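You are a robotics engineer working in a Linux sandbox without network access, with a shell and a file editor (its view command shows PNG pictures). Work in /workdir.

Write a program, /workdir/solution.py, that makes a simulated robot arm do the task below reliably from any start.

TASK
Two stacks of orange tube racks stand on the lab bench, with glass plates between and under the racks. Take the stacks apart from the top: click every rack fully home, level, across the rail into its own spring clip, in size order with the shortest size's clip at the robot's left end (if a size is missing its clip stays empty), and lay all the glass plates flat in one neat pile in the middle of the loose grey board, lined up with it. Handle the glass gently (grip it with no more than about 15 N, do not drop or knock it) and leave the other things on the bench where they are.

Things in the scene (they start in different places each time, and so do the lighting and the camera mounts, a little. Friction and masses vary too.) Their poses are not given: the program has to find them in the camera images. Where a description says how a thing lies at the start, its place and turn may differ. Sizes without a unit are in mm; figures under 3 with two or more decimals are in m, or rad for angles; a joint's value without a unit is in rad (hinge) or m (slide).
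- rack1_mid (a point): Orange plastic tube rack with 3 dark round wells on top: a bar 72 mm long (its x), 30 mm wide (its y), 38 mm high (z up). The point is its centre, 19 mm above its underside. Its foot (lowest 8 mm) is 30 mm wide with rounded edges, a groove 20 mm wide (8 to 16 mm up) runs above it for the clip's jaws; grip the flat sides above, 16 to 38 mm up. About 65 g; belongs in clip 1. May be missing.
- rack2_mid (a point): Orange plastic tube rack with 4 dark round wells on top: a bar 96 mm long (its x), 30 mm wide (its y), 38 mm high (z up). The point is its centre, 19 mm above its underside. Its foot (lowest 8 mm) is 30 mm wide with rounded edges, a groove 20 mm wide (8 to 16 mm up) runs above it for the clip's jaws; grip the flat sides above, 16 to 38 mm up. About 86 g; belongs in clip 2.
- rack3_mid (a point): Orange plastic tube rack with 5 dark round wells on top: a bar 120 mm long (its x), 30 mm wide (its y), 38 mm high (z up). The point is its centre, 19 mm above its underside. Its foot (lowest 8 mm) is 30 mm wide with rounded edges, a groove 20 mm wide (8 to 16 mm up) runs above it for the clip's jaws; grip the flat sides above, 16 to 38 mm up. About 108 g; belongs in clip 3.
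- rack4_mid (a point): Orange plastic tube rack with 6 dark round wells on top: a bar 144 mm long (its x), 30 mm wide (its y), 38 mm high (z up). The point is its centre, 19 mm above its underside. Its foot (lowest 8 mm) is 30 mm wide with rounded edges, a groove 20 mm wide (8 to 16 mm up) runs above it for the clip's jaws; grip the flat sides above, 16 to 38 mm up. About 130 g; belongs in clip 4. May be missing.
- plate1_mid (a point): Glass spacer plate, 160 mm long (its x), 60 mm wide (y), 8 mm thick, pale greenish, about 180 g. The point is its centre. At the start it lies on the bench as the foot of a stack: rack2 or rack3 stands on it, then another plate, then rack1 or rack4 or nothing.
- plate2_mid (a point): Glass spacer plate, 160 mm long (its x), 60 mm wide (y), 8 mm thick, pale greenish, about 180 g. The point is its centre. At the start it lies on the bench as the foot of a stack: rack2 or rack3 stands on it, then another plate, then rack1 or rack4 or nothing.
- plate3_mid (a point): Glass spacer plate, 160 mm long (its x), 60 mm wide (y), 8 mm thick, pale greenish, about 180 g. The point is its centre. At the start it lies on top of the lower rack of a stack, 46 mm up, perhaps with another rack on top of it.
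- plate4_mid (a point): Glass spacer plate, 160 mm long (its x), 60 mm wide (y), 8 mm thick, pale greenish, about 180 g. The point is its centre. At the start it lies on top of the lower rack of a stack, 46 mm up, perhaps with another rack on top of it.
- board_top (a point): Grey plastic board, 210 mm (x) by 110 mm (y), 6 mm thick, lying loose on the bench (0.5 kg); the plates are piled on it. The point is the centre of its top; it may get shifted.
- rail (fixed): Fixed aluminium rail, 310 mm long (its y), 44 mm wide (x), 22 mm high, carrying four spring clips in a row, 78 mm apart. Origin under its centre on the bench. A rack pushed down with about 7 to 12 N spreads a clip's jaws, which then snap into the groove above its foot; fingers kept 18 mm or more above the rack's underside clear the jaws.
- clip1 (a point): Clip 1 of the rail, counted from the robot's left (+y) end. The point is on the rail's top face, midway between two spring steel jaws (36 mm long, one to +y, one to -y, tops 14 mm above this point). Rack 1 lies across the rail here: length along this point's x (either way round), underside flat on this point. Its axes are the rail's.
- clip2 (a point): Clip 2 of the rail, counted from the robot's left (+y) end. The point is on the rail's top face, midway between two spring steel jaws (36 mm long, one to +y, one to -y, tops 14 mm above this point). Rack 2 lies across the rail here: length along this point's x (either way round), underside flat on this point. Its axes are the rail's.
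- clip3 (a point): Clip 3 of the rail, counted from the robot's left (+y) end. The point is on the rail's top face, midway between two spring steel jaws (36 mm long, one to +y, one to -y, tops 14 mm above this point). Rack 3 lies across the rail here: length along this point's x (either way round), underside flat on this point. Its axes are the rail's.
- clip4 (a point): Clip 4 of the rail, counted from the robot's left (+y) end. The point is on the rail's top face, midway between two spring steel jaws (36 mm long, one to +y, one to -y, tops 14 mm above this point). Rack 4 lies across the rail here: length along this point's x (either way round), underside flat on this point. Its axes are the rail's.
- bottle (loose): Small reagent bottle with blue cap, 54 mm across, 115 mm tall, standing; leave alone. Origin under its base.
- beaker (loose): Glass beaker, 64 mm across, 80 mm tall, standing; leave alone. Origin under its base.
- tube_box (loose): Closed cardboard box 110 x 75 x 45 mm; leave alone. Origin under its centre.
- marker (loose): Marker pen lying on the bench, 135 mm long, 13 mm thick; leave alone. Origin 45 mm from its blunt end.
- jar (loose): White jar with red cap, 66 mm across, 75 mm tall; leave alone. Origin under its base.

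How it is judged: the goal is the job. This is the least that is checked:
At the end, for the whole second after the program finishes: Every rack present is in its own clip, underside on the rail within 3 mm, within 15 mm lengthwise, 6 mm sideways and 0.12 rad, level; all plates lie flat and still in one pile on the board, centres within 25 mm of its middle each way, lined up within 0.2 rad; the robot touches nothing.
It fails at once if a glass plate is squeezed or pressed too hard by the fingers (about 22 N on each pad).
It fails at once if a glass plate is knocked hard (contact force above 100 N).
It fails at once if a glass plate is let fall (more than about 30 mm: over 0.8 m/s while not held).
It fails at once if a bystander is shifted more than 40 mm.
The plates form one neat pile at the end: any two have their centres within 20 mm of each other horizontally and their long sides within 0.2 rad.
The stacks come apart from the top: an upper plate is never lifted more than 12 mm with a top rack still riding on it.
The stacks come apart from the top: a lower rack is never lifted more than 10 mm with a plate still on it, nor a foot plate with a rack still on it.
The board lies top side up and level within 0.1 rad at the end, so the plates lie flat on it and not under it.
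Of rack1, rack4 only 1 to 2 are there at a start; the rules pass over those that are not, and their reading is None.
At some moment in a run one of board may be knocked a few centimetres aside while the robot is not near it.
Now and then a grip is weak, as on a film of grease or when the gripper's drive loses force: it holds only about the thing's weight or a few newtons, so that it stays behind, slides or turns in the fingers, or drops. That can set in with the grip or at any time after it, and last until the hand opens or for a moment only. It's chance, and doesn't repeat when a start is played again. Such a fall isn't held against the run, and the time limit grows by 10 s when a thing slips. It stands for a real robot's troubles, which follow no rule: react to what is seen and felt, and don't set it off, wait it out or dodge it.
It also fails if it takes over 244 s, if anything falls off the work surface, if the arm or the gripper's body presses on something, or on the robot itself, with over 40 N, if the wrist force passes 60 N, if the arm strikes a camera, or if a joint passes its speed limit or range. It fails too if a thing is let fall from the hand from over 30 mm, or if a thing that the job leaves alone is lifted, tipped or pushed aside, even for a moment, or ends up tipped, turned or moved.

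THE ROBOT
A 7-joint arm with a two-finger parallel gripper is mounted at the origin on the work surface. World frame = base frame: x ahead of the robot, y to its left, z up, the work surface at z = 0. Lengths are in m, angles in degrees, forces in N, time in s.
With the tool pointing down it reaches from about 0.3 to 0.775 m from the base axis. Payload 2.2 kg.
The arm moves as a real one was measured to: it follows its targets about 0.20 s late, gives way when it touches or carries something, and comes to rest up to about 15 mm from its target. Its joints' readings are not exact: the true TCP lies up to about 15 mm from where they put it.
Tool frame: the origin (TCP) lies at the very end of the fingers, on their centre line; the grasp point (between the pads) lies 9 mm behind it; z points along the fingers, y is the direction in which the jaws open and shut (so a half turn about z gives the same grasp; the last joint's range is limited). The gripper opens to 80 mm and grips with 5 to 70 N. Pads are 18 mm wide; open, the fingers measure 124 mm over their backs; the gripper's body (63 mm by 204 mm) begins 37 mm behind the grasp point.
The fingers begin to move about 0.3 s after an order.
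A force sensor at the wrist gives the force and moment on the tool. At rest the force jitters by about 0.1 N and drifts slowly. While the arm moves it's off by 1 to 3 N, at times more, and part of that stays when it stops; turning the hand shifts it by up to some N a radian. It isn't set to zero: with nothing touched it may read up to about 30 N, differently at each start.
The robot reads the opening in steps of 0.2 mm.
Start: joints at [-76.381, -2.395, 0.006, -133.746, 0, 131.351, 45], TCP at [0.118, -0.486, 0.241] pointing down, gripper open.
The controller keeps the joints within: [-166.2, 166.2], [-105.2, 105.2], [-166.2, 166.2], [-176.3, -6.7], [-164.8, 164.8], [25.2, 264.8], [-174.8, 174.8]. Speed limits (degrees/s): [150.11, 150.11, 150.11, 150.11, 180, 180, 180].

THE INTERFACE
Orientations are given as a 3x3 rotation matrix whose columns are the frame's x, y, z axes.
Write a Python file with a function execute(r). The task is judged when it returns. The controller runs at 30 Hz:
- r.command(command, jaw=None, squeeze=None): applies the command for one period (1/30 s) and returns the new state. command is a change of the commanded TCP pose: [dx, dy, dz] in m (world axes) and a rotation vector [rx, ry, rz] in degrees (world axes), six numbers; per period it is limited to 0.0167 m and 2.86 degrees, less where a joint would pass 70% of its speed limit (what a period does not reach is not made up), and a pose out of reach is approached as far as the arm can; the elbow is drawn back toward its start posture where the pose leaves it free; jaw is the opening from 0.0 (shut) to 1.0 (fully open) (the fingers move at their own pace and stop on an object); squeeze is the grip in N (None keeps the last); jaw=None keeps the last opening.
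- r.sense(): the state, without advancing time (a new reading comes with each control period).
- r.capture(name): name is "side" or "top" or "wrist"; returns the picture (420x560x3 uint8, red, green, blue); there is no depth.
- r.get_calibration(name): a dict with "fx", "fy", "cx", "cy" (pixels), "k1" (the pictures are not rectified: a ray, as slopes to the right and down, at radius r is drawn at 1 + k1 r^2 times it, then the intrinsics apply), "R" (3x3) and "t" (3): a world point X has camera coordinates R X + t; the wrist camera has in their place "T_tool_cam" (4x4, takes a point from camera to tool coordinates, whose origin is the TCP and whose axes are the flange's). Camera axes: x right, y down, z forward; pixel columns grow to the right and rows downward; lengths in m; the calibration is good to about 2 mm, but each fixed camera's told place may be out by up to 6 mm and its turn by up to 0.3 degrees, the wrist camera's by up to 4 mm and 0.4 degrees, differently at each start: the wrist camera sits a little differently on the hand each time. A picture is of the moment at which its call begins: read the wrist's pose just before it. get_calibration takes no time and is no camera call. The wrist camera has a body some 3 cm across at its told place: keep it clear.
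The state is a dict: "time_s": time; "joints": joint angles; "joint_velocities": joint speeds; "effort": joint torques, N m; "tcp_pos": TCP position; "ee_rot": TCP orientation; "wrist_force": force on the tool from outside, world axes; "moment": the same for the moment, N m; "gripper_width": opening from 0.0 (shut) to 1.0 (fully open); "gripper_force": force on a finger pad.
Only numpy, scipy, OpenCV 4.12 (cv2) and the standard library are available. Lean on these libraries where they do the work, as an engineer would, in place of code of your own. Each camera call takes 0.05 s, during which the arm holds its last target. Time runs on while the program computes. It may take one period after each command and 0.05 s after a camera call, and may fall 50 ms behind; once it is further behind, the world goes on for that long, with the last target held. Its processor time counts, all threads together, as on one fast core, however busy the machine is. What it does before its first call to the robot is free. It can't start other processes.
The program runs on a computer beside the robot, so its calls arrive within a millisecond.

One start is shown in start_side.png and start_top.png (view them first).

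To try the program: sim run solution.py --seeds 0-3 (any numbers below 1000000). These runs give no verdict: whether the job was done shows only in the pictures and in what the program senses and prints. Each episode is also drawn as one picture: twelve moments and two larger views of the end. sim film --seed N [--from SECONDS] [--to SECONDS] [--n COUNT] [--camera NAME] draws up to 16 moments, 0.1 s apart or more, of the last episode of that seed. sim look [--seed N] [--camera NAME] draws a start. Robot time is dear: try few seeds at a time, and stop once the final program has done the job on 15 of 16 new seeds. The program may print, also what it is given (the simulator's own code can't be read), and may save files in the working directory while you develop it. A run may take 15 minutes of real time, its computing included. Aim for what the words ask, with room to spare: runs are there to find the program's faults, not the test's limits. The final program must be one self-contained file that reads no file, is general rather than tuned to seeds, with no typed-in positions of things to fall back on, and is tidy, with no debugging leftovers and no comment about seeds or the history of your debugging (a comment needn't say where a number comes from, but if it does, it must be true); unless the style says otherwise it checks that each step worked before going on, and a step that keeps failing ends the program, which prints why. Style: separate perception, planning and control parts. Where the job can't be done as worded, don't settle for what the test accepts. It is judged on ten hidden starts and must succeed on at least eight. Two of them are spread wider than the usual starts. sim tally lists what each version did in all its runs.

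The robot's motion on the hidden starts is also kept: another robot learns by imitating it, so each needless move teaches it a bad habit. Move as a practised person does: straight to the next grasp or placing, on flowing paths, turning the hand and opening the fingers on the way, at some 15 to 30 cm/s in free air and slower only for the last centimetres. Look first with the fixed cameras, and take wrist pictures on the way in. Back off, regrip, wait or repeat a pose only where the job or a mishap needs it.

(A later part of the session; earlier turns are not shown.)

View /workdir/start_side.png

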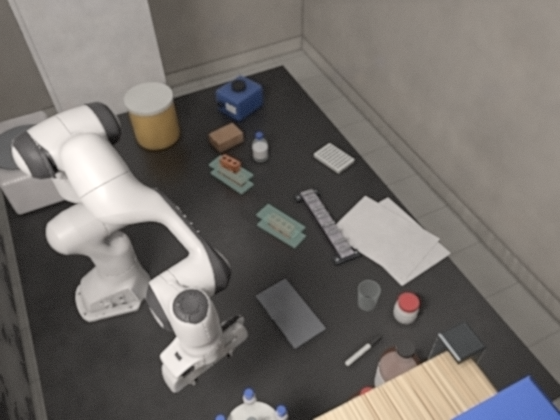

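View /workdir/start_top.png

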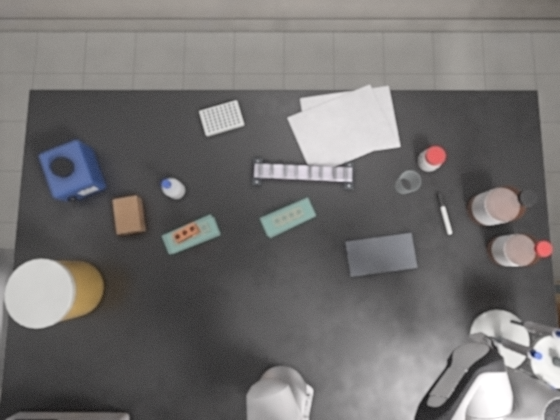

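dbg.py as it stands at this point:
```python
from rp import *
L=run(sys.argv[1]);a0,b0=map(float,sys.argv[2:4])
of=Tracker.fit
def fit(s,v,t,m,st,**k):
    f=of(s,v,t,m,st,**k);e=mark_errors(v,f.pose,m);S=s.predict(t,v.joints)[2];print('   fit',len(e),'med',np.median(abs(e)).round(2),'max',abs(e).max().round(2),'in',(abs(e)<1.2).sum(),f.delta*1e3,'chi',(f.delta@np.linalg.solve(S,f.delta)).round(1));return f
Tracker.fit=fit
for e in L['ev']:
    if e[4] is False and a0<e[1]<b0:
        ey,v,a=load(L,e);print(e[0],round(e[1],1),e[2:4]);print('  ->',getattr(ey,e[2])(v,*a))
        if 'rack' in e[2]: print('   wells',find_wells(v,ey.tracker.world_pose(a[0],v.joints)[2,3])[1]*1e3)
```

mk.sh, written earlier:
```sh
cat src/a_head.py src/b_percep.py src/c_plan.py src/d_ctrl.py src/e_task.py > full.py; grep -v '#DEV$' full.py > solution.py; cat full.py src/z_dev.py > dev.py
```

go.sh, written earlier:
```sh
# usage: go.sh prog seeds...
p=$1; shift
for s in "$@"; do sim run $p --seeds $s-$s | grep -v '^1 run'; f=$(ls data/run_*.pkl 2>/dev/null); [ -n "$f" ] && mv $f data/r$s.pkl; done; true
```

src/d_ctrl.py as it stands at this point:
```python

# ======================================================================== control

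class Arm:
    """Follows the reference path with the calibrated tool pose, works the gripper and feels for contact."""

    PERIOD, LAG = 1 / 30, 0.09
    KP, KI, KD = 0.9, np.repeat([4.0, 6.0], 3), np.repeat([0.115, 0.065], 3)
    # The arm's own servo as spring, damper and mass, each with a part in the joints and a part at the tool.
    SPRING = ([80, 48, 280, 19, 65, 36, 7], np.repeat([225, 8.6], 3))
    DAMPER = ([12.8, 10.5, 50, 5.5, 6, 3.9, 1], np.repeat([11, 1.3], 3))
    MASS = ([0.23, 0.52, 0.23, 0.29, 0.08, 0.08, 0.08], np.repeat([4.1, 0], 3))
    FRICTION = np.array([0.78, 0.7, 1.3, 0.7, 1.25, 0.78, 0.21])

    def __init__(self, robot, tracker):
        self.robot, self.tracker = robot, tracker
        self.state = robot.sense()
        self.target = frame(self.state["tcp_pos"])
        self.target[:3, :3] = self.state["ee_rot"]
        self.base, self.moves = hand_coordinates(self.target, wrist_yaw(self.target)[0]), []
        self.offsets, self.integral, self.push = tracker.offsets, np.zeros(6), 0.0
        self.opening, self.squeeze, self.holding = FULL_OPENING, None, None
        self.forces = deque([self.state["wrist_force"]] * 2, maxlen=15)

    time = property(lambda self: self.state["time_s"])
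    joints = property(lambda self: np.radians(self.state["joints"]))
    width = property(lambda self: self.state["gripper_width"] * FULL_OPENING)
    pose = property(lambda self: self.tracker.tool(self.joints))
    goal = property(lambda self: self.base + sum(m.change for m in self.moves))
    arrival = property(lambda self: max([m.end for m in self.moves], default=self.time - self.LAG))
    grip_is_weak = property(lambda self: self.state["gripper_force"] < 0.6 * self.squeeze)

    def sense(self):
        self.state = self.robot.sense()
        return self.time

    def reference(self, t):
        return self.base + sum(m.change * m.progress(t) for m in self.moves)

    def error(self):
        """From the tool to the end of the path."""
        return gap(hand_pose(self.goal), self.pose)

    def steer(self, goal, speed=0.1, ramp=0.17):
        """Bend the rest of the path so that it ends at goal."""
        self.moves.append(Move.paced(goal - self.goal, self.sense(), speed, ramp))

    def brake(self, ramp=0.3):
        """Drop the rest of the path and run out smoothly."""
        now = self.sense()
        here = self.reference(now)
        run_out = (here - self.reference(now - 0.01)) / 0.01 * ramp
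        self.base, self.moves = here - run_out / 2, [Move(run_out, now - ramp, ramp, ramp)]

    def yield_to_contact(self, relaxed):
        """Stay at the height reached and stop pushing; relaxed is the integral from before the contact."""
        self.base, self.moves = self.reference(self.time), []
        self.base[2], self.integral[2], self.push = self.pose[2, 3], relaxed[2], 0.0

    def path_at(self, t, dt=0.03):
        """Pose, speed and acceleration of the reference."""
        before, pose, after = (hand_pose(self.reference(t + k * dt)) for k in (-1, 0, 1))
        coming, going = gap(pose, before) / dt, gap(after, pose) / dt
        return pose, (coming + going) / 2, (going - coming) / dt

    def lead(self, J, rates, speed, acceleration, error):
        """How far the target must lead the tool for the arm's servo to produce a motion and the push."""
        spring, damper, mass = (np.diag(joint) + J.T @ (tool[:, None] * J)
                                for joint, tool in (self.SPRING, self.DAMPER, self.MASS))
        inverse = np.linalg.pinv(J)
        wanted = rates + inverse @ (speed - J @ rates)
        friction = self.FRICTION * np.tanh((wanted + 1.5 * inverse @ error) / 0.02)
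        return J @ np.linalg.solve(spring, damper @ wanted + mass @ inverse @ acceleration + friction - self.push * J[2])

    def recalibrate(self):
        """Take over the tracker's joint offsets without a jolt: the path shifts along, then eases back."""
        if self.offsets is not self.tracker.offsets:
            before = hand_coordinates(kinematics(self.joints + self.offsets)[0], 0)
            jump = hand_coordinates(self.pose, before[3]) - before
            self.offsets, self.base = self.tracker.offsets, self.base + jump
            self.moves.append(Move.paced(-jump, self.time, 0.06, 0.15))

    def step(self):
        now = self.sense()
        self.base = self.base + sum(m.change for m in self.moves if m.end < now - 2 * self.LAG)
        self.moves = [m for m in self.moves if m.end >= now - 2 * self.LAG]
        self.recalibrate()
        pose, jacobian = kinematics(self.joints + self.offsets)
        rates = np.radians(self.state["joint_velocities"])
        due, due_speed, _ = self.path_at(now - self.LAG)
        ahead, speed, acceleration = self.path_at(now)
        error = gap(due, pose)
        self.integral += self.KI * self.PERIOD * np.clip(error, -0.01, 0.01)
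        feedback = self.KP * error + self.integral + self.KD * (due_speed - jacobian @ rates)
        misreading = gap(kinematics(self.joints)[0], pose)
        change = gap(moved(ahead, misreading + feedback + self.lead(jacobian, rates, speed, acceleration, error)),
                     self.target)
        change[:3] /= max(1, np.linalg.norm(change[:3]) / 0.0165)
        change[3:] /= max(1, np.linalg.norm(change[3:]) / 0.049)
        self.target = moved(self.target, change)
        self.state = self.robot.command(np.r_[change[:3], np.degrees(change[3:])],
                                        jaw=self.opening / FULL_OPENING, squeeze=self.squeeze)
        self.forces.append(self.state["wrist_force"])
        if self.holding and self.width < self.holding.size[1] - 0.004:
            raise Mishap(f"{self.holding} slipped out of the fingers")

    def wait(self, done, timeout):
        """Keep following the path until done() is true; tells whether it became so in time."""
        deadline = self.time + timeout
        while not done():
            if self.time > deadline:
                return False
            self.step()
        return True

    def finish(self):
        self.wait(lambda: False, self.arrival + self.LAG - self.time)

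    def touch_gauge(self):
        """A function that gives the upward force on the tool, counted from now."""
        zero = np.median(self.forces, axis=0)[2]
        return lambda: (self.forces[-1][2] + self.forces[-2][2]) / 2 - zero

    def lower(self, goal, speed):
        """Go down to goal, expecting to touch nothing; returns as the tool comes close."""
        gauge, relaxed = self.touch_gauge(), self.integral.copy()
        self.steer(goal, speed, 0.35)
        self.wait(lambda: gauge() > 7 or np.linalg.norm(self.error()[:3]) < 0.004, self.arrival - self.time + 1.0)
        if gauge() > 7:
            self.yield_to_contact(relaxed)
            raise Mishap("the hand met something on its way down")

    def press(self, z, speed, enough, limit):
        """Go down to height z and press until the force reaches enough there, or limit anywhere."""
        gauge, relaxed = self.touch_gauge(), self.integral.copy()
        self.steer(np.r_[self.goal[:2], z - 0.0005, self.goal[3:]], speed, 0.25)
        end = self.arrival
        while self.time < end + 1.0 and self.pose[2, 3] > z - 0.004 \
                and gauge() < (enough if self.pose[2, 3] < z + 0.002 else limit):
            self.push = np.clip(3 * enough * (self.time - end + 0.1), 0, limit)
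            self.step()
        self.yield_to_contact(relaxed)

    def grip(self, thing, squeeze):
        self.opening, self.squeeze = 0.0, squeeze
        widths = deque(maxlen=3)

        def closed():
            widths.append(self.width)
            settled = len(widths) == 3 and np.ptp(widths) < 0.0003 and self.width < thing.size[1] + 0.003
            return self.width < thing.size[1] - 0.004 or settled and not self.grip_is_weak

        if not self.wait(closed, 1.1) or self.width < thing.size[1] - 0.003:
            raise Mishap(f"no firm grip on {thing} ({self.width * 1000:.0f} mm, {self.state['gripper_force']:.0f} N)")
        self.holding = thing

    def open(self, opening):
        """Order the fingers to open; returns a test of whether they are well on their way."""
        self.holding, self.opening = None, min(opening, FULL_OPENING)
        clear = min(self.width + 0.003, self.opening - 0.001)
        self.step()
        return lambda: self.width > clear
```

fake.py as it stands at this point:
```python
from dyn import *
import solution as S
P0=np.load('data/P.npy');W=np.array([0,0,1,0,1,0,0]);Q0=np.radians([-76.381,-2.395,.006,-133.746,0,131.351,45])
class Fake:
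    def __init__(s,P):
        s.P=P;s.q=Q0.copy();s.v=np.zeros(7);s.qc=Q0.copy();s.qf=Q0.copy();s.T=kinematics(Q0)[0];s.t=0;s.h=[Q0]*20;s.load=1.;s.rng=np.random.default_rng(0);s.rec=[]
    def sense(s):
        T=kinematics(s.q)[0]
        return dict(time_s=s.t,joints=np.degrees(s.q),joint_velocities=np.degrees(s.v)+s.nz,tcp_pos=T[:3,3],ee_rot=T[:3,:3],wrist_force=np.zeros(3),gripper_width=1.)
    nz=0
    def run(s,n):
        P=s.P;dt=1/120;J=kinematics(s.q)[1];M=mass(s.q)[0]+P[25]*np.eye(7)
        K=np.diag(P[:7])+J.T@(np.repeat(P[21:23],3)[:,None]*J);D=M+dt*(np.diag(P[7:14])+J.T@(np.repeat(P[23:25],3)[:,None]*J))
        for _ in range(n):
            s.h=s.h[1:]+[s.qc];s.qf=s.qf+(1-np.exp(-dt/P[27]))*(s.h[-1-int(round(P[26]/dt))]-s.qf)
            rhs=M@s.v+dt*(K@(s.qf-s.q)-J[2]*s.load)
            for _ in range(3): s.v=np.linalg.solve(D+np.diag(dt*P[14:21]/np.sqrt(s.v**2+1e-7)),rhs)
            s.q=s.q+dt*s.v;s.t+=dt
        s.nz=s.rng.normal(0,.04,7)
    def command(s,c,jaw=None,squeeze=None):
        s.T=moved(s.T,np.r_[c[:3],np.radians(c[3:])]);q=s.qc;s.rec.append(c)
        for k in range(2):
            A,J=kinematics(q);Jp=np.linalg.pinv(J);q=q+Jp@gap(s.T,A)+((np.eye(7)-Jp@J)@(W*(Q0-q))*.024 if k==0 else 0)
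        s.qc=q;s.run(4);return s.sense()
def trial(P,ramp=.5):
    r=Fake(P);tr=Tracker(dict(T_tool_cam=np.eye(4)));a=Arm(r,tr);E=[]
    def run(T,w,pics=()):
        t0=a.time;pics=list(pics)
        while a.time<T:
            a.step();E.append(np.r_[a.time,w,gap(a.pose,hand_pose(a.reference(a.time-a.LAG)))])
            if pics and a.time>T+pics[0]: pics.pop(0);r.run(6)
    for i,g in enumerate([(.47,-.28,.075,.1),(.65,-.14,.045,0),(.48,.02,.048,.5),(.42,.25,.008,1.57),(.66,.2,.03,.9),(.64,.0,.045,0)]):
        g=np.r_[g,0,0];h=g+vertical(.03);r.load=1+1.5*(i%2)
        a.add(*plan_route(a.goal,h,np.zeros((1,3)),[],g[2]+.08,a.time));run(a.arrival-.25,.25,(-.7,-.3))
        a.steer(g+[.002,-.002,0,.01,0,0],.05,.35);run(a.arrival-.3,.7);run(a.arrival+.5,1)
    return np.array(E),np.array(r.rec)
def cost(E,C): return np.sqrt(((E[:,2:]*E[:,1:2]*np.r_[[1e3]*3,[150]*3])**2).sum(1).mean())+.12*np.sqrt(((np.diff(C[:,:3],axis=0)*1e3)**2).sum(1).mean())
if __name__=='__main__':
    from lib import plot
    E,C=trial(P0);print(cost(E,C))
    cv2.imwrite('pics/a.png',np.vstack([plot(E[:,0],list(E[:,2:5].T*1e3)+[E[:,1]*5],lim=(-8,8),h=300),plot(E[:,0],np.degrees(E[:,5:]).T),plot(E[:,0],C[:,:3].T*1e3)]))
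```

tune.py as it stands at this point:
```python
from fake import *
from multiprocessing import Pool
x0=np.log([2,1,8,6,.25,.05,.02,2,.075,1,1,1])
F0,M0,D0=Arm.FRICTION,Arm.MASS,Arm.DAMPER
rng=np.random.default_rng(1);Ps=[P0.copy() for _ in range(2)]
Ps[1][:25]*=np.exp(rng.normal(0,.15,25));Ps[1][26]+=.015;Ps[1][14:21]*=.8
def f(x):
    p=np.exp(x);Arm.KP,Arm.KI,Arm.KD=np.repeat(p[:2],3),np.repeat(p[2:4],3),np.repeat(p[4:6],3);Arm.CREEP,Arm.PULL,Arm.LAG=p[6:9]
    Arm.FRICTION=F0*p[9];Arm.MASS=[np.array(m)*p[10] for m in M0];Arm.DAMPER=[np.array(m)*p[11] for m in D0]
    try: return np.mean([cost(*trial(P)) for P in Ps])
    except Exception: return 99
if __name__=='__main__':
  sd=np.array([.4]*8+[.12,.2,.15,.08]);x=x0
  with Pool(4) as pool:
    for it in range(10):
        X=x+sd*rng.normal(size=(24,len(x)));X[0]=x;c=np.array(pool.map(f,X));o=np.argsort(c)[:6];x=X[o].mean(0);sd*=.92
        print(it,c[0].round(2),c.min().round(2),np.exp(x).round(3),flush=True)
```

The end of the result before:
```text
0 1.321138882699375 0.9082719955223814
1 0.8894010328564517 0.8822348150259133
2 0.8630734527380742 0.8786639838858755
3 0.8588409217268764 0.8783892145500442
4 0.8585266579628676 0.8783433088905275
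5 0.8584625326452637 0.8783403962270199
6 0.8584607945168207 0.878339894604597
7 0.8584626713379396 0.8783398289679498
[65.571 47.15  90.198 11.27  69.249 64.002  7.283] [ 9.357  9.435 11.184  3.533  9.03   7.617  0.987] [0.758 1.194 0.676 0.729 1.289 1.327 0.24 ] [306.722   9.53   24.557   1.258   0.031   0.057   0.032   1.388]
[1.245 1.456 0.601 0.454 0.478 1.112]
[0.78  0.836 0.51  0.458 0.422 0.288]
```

```bash
cd /workdir; python3 - <<'E'
p='src/d_ctrl.py';s=open(p).read()
s=s.replace("([80, 48, 280, 19, 65, 36, 7], np.repeat([225, 8.6], 3))","([66, 47, 90, 11, 69, 64, 7.3], np.repeat([307, 9.5], 3))")
s=s.replace("([12.8, 10.5, 50, 5.5, 6, 3.9, 1], np.repeat([11, 1.3], 3))","([9.4, 9.4, 11, 3.5, 9, 7.6, 1], np.repeat([24.6, 1.3], 3))")
s=s.replace("[0.78, 0.7, 1.3, 0.7, 1.25, 0.78, 0.21])","[0.76, 1.2, 0.68, 0.73, 1.3, 1.3, 0.24])\n    CREEP, PULL = 0.02, 1.5").replace("1.5 * inverse @ error) / 0.02","self.PULL * inverse @ error) / self.CREEP")
open(p,'w').write(s)
s=open('fake.py').read().replace("P0=np.load('data/P.npy')","P0=np.load('data/P2.npy')").replace("+.12*np.sqrt","+.25*np.sqrt").replace("s.load=1.;","s.load=1.4;").replace("r.load=1+","r.load=1.4+").replace("vertical(.03)","vertical(.035)").replace("a.arrival-.25,.25,(-.7,-.3)","a.arrival-.3,.25,(-.7,-.45,-.2)")
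open('fake.py','w').write(s)
s=open('tune.py').read().replace("x0=np.log([2,1,8,6,.25,.05,.02,2,.075,1,1,1])","x0=np.log([.7,.7,3.5,5,.08,.05,.025,1.2,.105,.85,.9,1])").replace("Ps[1][26]+=.015;Ps[1][14:21]*=.8","Ps[1][26]+=.008;Ps[1][14:21]*=.85").replace("range(10)","range(8)")
open('tune.py','w').write(s)
E
sh mk.sh; export OMP_NUM_THREADS=1; python3 fake.py; python3 tune.py
```

```text
0 99 99 [0.746 0.66  3.291 4.935 0.067 0.056 0.023 1.188 0.106 0.834 0.803 1.008]
1 99 99 [0.94  0.477 2.762 4.869 0.086 0.059 0.021 1.349 0.106 0.926 0.767 0.998]
2 99 99 [0.822 0.5   3.164 4.562 0.09  0.065 0.024 1.263 0.104 0.868 0.691 0.969]
3 99 99 [0.891 0.438 3.218 4.807 0.077 0.057 0.025 1.294 0.107 0.836 0.702 0.967]
4 99 99 [0.783 0.427 2.911 4.492 0.102 0.063 0.024 1.24  0.103 0.782 0.736 0.962]
5 99 99 [0.811 0.421 2.93  4.64  0.094 0.06  0.024 1.28  0.107 0.816 0.732 0.971]
6 99 99 [0.866 0.397 2.918 4.545 0.105 0.055 0.026 1.222 0.115 0.853 0.778 0.988]
7 99 99 [0.902 0.422 2.881 4.446 0.088 0.055 0.025 1.296 0.115 0.89  0.795 1.004]
Traceback (most recent call last):
  File "/workdir/fake.py", line 40, in <module>
    E,C=trial(P0);print(cost(E,C))
        ~~~~~^^^^
  File "/workdir/fake.py", line 34, in trial
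    a.add(*plan_route(a.goal,h,np.zeros((1,3)),[],g[2]+.08,a.time));run(a.arrival-.3,.25,(-.7,-.45,-.2))
    ^^^^^
AttributeError: 'Arm' object has no attribute 'add'
```

```bash
cd /workdir; sed -i 's/a.add(\*plan_route(\(.*\),a.time));run/a.moves+=plan_route(\1,a.time);run/' fake.py; export OMP_NUM_THREADS=1; python3 fake.py && python3 tune.py
```

```text
1.2910045126918783
0 1.35 1.31 [0.685 0.731 2.774 5.631 0.074 0.049 0.025 1.157 0.106 0.769 0.931 1.003]
1 1.32 1.32 [0.809 0.743 2.44  7.146 0.074 0.053 0.024 1.187 0.104 0.767 0.927 1.023]
2 1.3 1.25 [0.849 0.725 2.817 6.541 0.091 0.059 0.023 1.731 0.104 0.738 0.934 1.029]
3 1.27 1.24 [0.755 0.812 2.252 7.998 0.088 0.061 0.02  1.749 0.109 0.693 0.964 1.035]
4 1.24 1.24 [0.785 0.911 2.156 7.862 0.09  0.057 0.022 1.877 0.11  0.711 0.984 1.028]
5 1.24 1.24 [0.726 0.837 2.451 7.96  0.106 0.065 0.023 1.911 0.108 0.683 1.021 1.034]
6 1.24 1.24 [0.662 0.866 2.293 7.937 0.102 0.071 0.021 2.116 0.104 0.724 1.018 1.045]
7 1.24 1.19 [0.732 0.867 2.28  8.093 0.089 0.079 0.02  1.919 0.105 0.765 1.039 1.066]
```

```bash
cd /workdir; python3 - <<'E'
p='src/d_ctrl.py';s=open(p).read()
s=s.replace("1 / 30, 0.09","1 / 30, 0.105").replace("0.9, np.repeat([4.0, 6.0], 3), np.repeat([0.115, 0.065], 3)","0.75, np.repeat([2.8, 6.0], 3), np.repeat([0.085, 0.055], 3)")
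s=s.replace("[0.76, 1.2, 0.68, 0.73, 1.3, 1.3, 0.24])\n    CREEP, PULL = 0.02, 1.5","[0.58, 0.9, 0.52, 0.56, 1.0, 1.0, 0.18])").replace("self.PULL * inverse @ error) / self.CREEP","1.6 * inverse @ error) / 0.024")
open(p,'w').write(s)
E
sh mk.sh; cat dev.py src/touch.py > dev2.py; sh go.sh dev2.py 6 8 33
```

```text
seed 6: ran (65.21 s, 1.04 s of it while the program computed)
  peaks (forces smoothed over 0.04 s; joint_speed as a share of its limit): {'wrist_N': 13.5, 'joint_speed': 0.49}
  printed:
        True 0.001 0.001 [0. 0.] (0, 0) 0
    rack 4 8.1 True [-0.7 -0.1 -0.9 -0.2  2.2 -1. ] [-0.7 -0.1 -0.2 -0.2  2.3  0.6]
        True 0.012 0.012 [0. 0.] (0, 0) 1
    plate 15.7 True [-0.1 -0.5 -0.3 -0.1  0.  -1.5] [-0.  -0.4 -0.5 -0.1 -0.8 -1.8]
        True 0.000 0.000 [0. 0.] (0, 0) 1
    plate 23.4 True [ 0.5 -0.5 -0.8 -1.  -1.4  1.8] [ 0.1 -0.1 -1.  -1.   1.8  0. ]
        True 0.014 0.014 [0. 0.] (0, 0) 0
    rack 3 30.7 True [-0.5  0.4 -0.9  0.3  2.   0.7] [  0.1   0.4   0.    0.3 -10.4   1.1]
    33.9 s: the grip on rack 2 is weak
        True 0.011 0.011 [-0.02 -0.21] (0, 0) 9
    rack 2 40.5 True [-0.2  0.6 -1.1  2.1  1.  -2.1] [ 0.   0.8 -0.6  2.1 -0.4 -2.1]
        True 0.001 inf [0.03 0.21] (0, 0) 57
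    plate 49.9 True [ 0.3 -0.5  0.1  0.3  0.5  4.4] [ 1.  -0.2  0.1 -0.7  1.1  1.7]
        True 0.002 0.002 [0. 0.] (0, 0) 1
    plate 57.1 True [ 0.4 -0.4 -0.7 -0.6 -1.  -4.2] [ 0.6 -0.4 -0.7 -0.5  3.3 -3.7]
    pile [ 0.5 -0.1 -0.6 -0.8  6.3 -3.5]
    touch z -0.4877250047602144
    Done after 63 s.
seed 6 drawn, picture: /workdir/pics/film_58_6.png
seed 8: ran (81.09 s, 1.41 s of it while the program computed)
  peaks (forces smoothed over 0.04 s; joint_speed as a share of its limit): {'wrist_N': 14.32, 'joint_speed': 0.51}
  printed:
        True 0.001 0.001 [0. 0.] (1, 0) 1
    rack 1 8.5 True [ 0.5 -0.5  0.1 -0.9 -1.6 -0.4] [-0.  -0.5  0.9 -0.9 -6.8  1.1]
        True 0.014 0.014 [0. 0.] (0, 0) 1
    rack 4 15.4 True [ 0.5  0.9  0.7 -0.9 -1.1  0. ] [ 0.7  1.   0.9 -0.9 10.1  1. ]
        True 0.003 0.003 [0.02 0.42] (0, 0) 7
    plate 22.6 True [-0.   0.7  1.3  0.6  2.1 -0.2] [-0.1  0.5  1.3 -1.   5.2 -1.5]
        True 0.012 0.012 [0. 0.] (0, 0) 0
    rack 2 30.5 True [ 0.   0.5 -0.1  0.2  0.7 -0. ] [ 0.6  0.5  0.4  0.2 11.  -1.7]
    37.5 s: the board has been shifted
        True 0.010 0.010 [0.03 0.42] (0, 0) 12
    plate 40.3 True [-0.6  0.7  1.1  1.   3.2 -1.1] [-0.2 -0.1  0.9 -0.3  1.4  0.2]
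        True 0.000 inf [0.02 0.21] (0, 0) 4
    plate 49.4 True [0.1 0.1 1.1 0.5 2.  0.1] [ 2.5  0.   0.6  0.1  2.9 -3.1]
        True 0.009 0.009 [0. 0.] (0, 0) 0
    rack 3 59.1 True [ 0.1  0.8  0.2  2.6 -0.5 -1.1] [ 0.5  0.6  0.9  2.6 -4.  -0.9]
        True 0.001 inf [0.02 0.21] (0, 0) 4
    plate 71.2 True [-0.   0.2  0.5  0.5  1.8  0.2] [ 2.   0.  -1.3 -0.4 31.2  6.7]
    pile [ 1.9 -0.1 -1.5 -0.5 30.3  5. ]
    touch z -0.2859477922568521
    Done after 79 s.
seed 8 drawn, picture: /workdir/pics/film_59_8.png
seed 33: ran (69.46 s, 0.97 s of it while the program computed)
  peaks (forces smoothed over 0.04 s; joint_speed as a share of its limit): {'wrist_N': 15.08, 'joint_speed': 0.67}
  printed:
        True 0.001 0.001 [0. 0.] (1, 0) 1
    rack 1 8.1 True [ 0.   0.5  1.2 -0.3  0.6  0.7] [ 0.7  0.5  0.5 -0.3  7.8  1.4]
        True 0.052 inf [0. 0.] (0, 0) 0
    plate 18.1 True [-0.1 -0.3  2.   0.5  1.6 -0.5] [ 1.6 -1.7 -0.9 -1.2 13.3 -4.4]
        True 0.010 0.001 [0. 0.] (0, 0) 0
    plate 26.7 True [-0.3 -0.5  3.9 -2.9  1.3  0.6] [ 0.2 -0.7  1.7 -2.9 -3.  -1.9]
        True 0.015 0.004 [0. 0.] (0, 0) 1
    rack 3 34.0 True [ 0.3 -0.8  1.9 -0.4  0.9  0.7] [  0.   -1.2   2.4  -0.4 -14.   -2.4]
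    36.0 s: the hand met something on its way down
        True 0.012 0.002 [0.02 0.42] (0, 0) 26
    plate 42.7 True [ 0.1  0.2  0.7 -3.9  0.3 -4.6] [-0.8  0.3  0.5 -4.3 -4.8 -1.7]
    47.6 s: the grip on rack 2 is weak
        True 0.011 0.011 [0. 0.] (0, 0) 0
    rack 2 52.6 True [ 0.5 -0.7  1.6  0.  -0.3 -2.2] [  0.1  -1.    1.7  -0.  -17.4  -0.9]
        True 0.001 0.001 [0. 0.] (0, 0) 0
    plate 60.8 True [ 0.3 -0.6  0.8 -1.1 -1.3 -1.6] [ 0.4 -0.6  0.9 -1.1 -3.6 -0.9]
    pile [ 3.4 -0.6  0.6 -1.3 -2.9 -1.3]
    touch z 2.137122227418964
    Done after 67 s.
seed 33 drawn, picture: /workdir/pics/film_60_33.png
```

```bash
cd /workdir; python3 an.py 33 pf 14 40; cp pics/i.png pics/i33.png; python3 dbg.py 33 14 40 | head -40; python3 an.py 8 f 44 49; python3 dbg.py 8 44 48 | head -20; python3 an.py 33 e 0 8 | cut -c1-200
```

View /workdir/pics/p.png

View /workdir/pics/i33.png

View /workdir/pics/i.png

```text
10 pictures
19 14.1 ('see_flat', 'board')
   fit 52 med 0.28 max 1.04 in 52 [ 0.38 -0.3   0.37  1.02  2.48  0.59] chi 1.1
   fit 54 med 0.31 max 1.03 in 54 [ 0.36 -0.32  0.35  0.95  2.2   1.03] chi 1.1
   fit 55 med 0.33 max 1.0 in 55 [ 0.34 -0.33  0.34  0.92  2.06  1.12] chi 1.0
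  -> False
19 14.1 ('see_flat', 'plate')
   fit 41 med 0.07 max 0.64 in 41 [ 0.34  0.55 -0.36  1.44 12.27 -1.77] chi 1.4
   fit 41 med 0.08 max 0.68 in 41 [ 0.23  0.54 -0.39  1.41 12.09 -1.82] chi 1.4
   fit 42 med 0.09 max 0.5 in 42 [ 0.24  0.54 -0.39  1.4  12.17 -1.75] chi 1.3
  -> False
20 14.3 ('see_flat', 'board')
   fit 51 med 0.21 max 1.01 in 51 [ 0.41 -0.28  0.37  1.15  2.88  0.28] chi 1.2
   fit 53 med 0.31 max 0.96 in 53 [ 0.35 -0.3   0.32  0.97  2.24  0.82] chi 0.9
   fit 54 med 0.27 max 0.96 in 54 [ 0.37 -0.31  0.34  1.02  2.4   0.95] chi 1.0
  -> False
20 14.3 ('see_flat', 'plate')
   fit 41 med 0.08 max 1.4 in 39 [ 0.31  0.52 -0.38  1.35 12.32 -1.11] chi 1.2
   fit 42 med 0.06 max 0.89 in 42 [ 0.13  0.53 -0.4   1.35 12.2  -1.4 ] chi 1.3
   fit 42 med 0.07 max 1.15 in 42 [ 0.17  0.52 -0.41  1.35 12.1  -1.39] chi 1.2
  -> False
21 14.5 ('see_flat', 'board')
   fit 52 med 0.23 max 1.0 in 52 [ 0.36 -0.28  0.33  0.97  2.35  0.5 ] chi 0.9
   fit 54 med 0.24 max 1.13 in 54 [ 0.36 -0.31  0.33  0.98  2.41  0.97] chi 1.0
   fit 54 med 0.24 max 1.12 in 54 [ 0.37 -0.31  0.33  0.99  2.46  0.97] chi 1.1
  -> False
21 14.5 ('see_flat', 'plate')
   fit 41 med 0.08 max 0.23 in 41 [ 0.3   0.53 -0.38  1.38 12.05 -1.37] chi 1.3
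   fit 41 med 0.06 max 0.31 in 41 [ 0.17  0.53 -0.39  1.37 12.42 -1.4 ] chi 1.3
   fit 42 med 0.07 max 0.3 in 42 [ 0.17  0.52 -0.38  1.34 12.37 -1.26] chi 1.2
  -> False
22 14.7 ('see_flat', 'board')
   fit 52 med 0.29 max 0.93 in 52 [ 0.4  -0.35  0.36  1.09  2.68  0.54] chi 1.2
   fit 54 med 0.31 max 1.57 in 53 [ 0.37 -0.37  0.34  0.99  2.33  0.93] chi 1.1
   fit 54 med 0.29 max 1.61 in 53 [ 0.37 -0.37  0.34  1.01  2.38  0.88] chi 1.1
  -> False
22 14.7 ('see_flat', 'plate')
   fit 41 med 0.11 max 1.73 in 40 [ 0.33  0.54 -0.46  1.42 10.92 -1.52] chi 1.3
   fit 41 med 0.08 max 0.31 in 41 [ 0.19  0.53 -0.46  1.37 11.48 -1.47] chi 1.3
   fit 42 med 0.1 max 0.74 in 42 [ 0.19  0.54 -0.47  1.39 11.1  -1.53] chi 1.3
  -> False
9 pictures
44 46.1 ('see_flat', 'plate')
   fit 38 med 0.13 max 0.39 in 38 [ 0.42  0.05 -0.22 -0.51 -3.24 -1.28] chi 0.1
   fit 42 med 0.07 max 0.44 in 42 [ 0.44  0.06 -0.2  -0.14 -3.03 -1.47] chi 0.1
   fit 44 med 0.06 max 0.45 in 44 [ 0.44  0.06 -0.19 -0.16 -2.87 -1.54] chi 0.1
  -> False
45 46.3 ('see_flat', 'plate')
   fit 38 med 0.1 max 0.51 in 38 [ 0.39  0.02 -0.22  0.6  -1.84 -0.93] chi 0.0
   fit 42 med 0.1 max 0.42 in 42 [ 0.38  0.05 -0.23  0.58 -1.7  -1.18] chi 0.1
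   fit 43 med 0.08 max 0.52 in 43 [ 0.38  0.05 -0.23  0.54 -1.73 -1.18] chi 0.1
  -> False
46 46.5 ('see_flat', 'plate')
   fit 37 med 0.09 max 0.59 in 37 [ 0.51  0.02 -0.33  1.48 -2.73 -0.82] chi 0.1
   fit 41 med 0.09 max 0.67 in 41 [ 0.5   0.03 -0.31  1.32 -2.54 -0.82] chi 0.1
   fit 43 med 0.07 max 0.58 in 43 [ 0.5   0.03 -0.3   1.24 -2.41 -0.9 ] chi 0.1
  -> False
47 46.8 ('see_flat', 'plate')
   fit 35 med 0.06 max 0.34 in 35 [ 0.45  0.04 -0.45  0.49 -3.48 -0.92] chi 0.1
   fit 39 med 0.09 max 0.35 in 39 [ 0.44  0.05 -0.4   0.62 -2.22 -1.04] chi 0.1
   fit 41 med 0.06 max 0.32 in 41 [ 0.43  0.06 -0.41  0.66 -2.3  -1.25] chi 0.1
  -> False
2 0.34 see_fingers  True 28ms [] [0. 0. 0. 0. 0. 0. 0.] [-3.67  0.29 -0.06  3.37 -1.63 -3.29]
3 1.74 see_rack rack 1 False 4ms [(array([ 366.41, -264.45,   92.  ]), 75.0)] [0. 0. 0. 0. 0. 0. 0.] [-3.67  0.29 -0.06  3.37 -1.63 -3.29]
4 1.96 see_rack rack 1 True 3ms [(array([ 371.33, -275.59,   91.99]), 72.4)] [ 0.06 -0.07  0.05  0.01  0.03 -0.06 -0.01] [-3.65  0.29 -0.04  3.37 -2.04 -3.34]
5 2.17 see_rack rack 1 True 4ms [(array([ 369.54, -275.  ,   91.98]), 71.7)] [ 0.06  0.02 -0.11 -0.1   0.46 -0.22  0.11] [-3.56  0.43  0.06  4.26 -3.25 -2.68]
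6 5.79 see_rail rail False 23ms [(array([584.01,  19.27,  22.  ]), -2.5)] [ 0.06  0.02 -0.11 -0.1   0.46 -0.22  0.11] [-3.56  0.43  0.06  4.26 -3.25 -2.68]
6 5.79 see_rack_close rack 1 True 3ms [(array([540.09,  47.24, 131.64]), 154.7)] [ 0.06  0.02 -0.11 -0.1   0.44 -0.23  0.1 ] [-3.56  0.59  0.11  4.59 -3.36 -2.09]
7 6.01 see_rail rail True 16ms [(array([593.65,  19.4 ,  22.01]), -3.3)] [ 0.18  0.14 -0.01 -0.19  0.62 -0.18 -0.04] [-3.52  0.76  0.2   6.73 -4.77 -2.35]
7 6.01 see_rack_close rack 1 True 4ms [(array([564.83,  96.68, 129.05]), 167.2)] [ 0.18  0.14 -0.01 -0.18  0.59 -0.2  -0.08] [-3.53  0.86  0.24  6.72 -4.96 -0.38]
8 6.22 see_rail rail True 12ms [(array([592.99,  19.37,  22.02]), -3.3)] [ 0.24  0.02 -0.01 -0.32  0.6  -0.17 -0.21] [-3.48  0.76  0.2   5.85 -4.57 -0.85]
8 6.22 see_rack_close rack 1 True 3ms [(array([584.06, 133.5 , 114.24]), 176.2)] [ 0.24  0.02 -0.01 -0.32  0.6  -0.17 -0.22] [-3.48  0.75  0.2   5.8  -4.62 -0.57]
9 6.44 see_rail rail True 11ms [(array([591.41,  20.36,  22.04]), -3.0)] [ 0.19  0.    0.12 -0.5   0.75 -0.16 -0.5 ] [-3.18  0.81  0.4   6.94 -7.15 -1.17]
9 6.44 see_rack_close rack 1 True 3ms [(array([596.82, 137.5 ,  91.05]), 177.1)] [ 0.19  0.    0.12 -0.5   0.75 -0.16 -0.51] [-3.18  0.8   0.4   6.9  -7.18 -0.94]
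```

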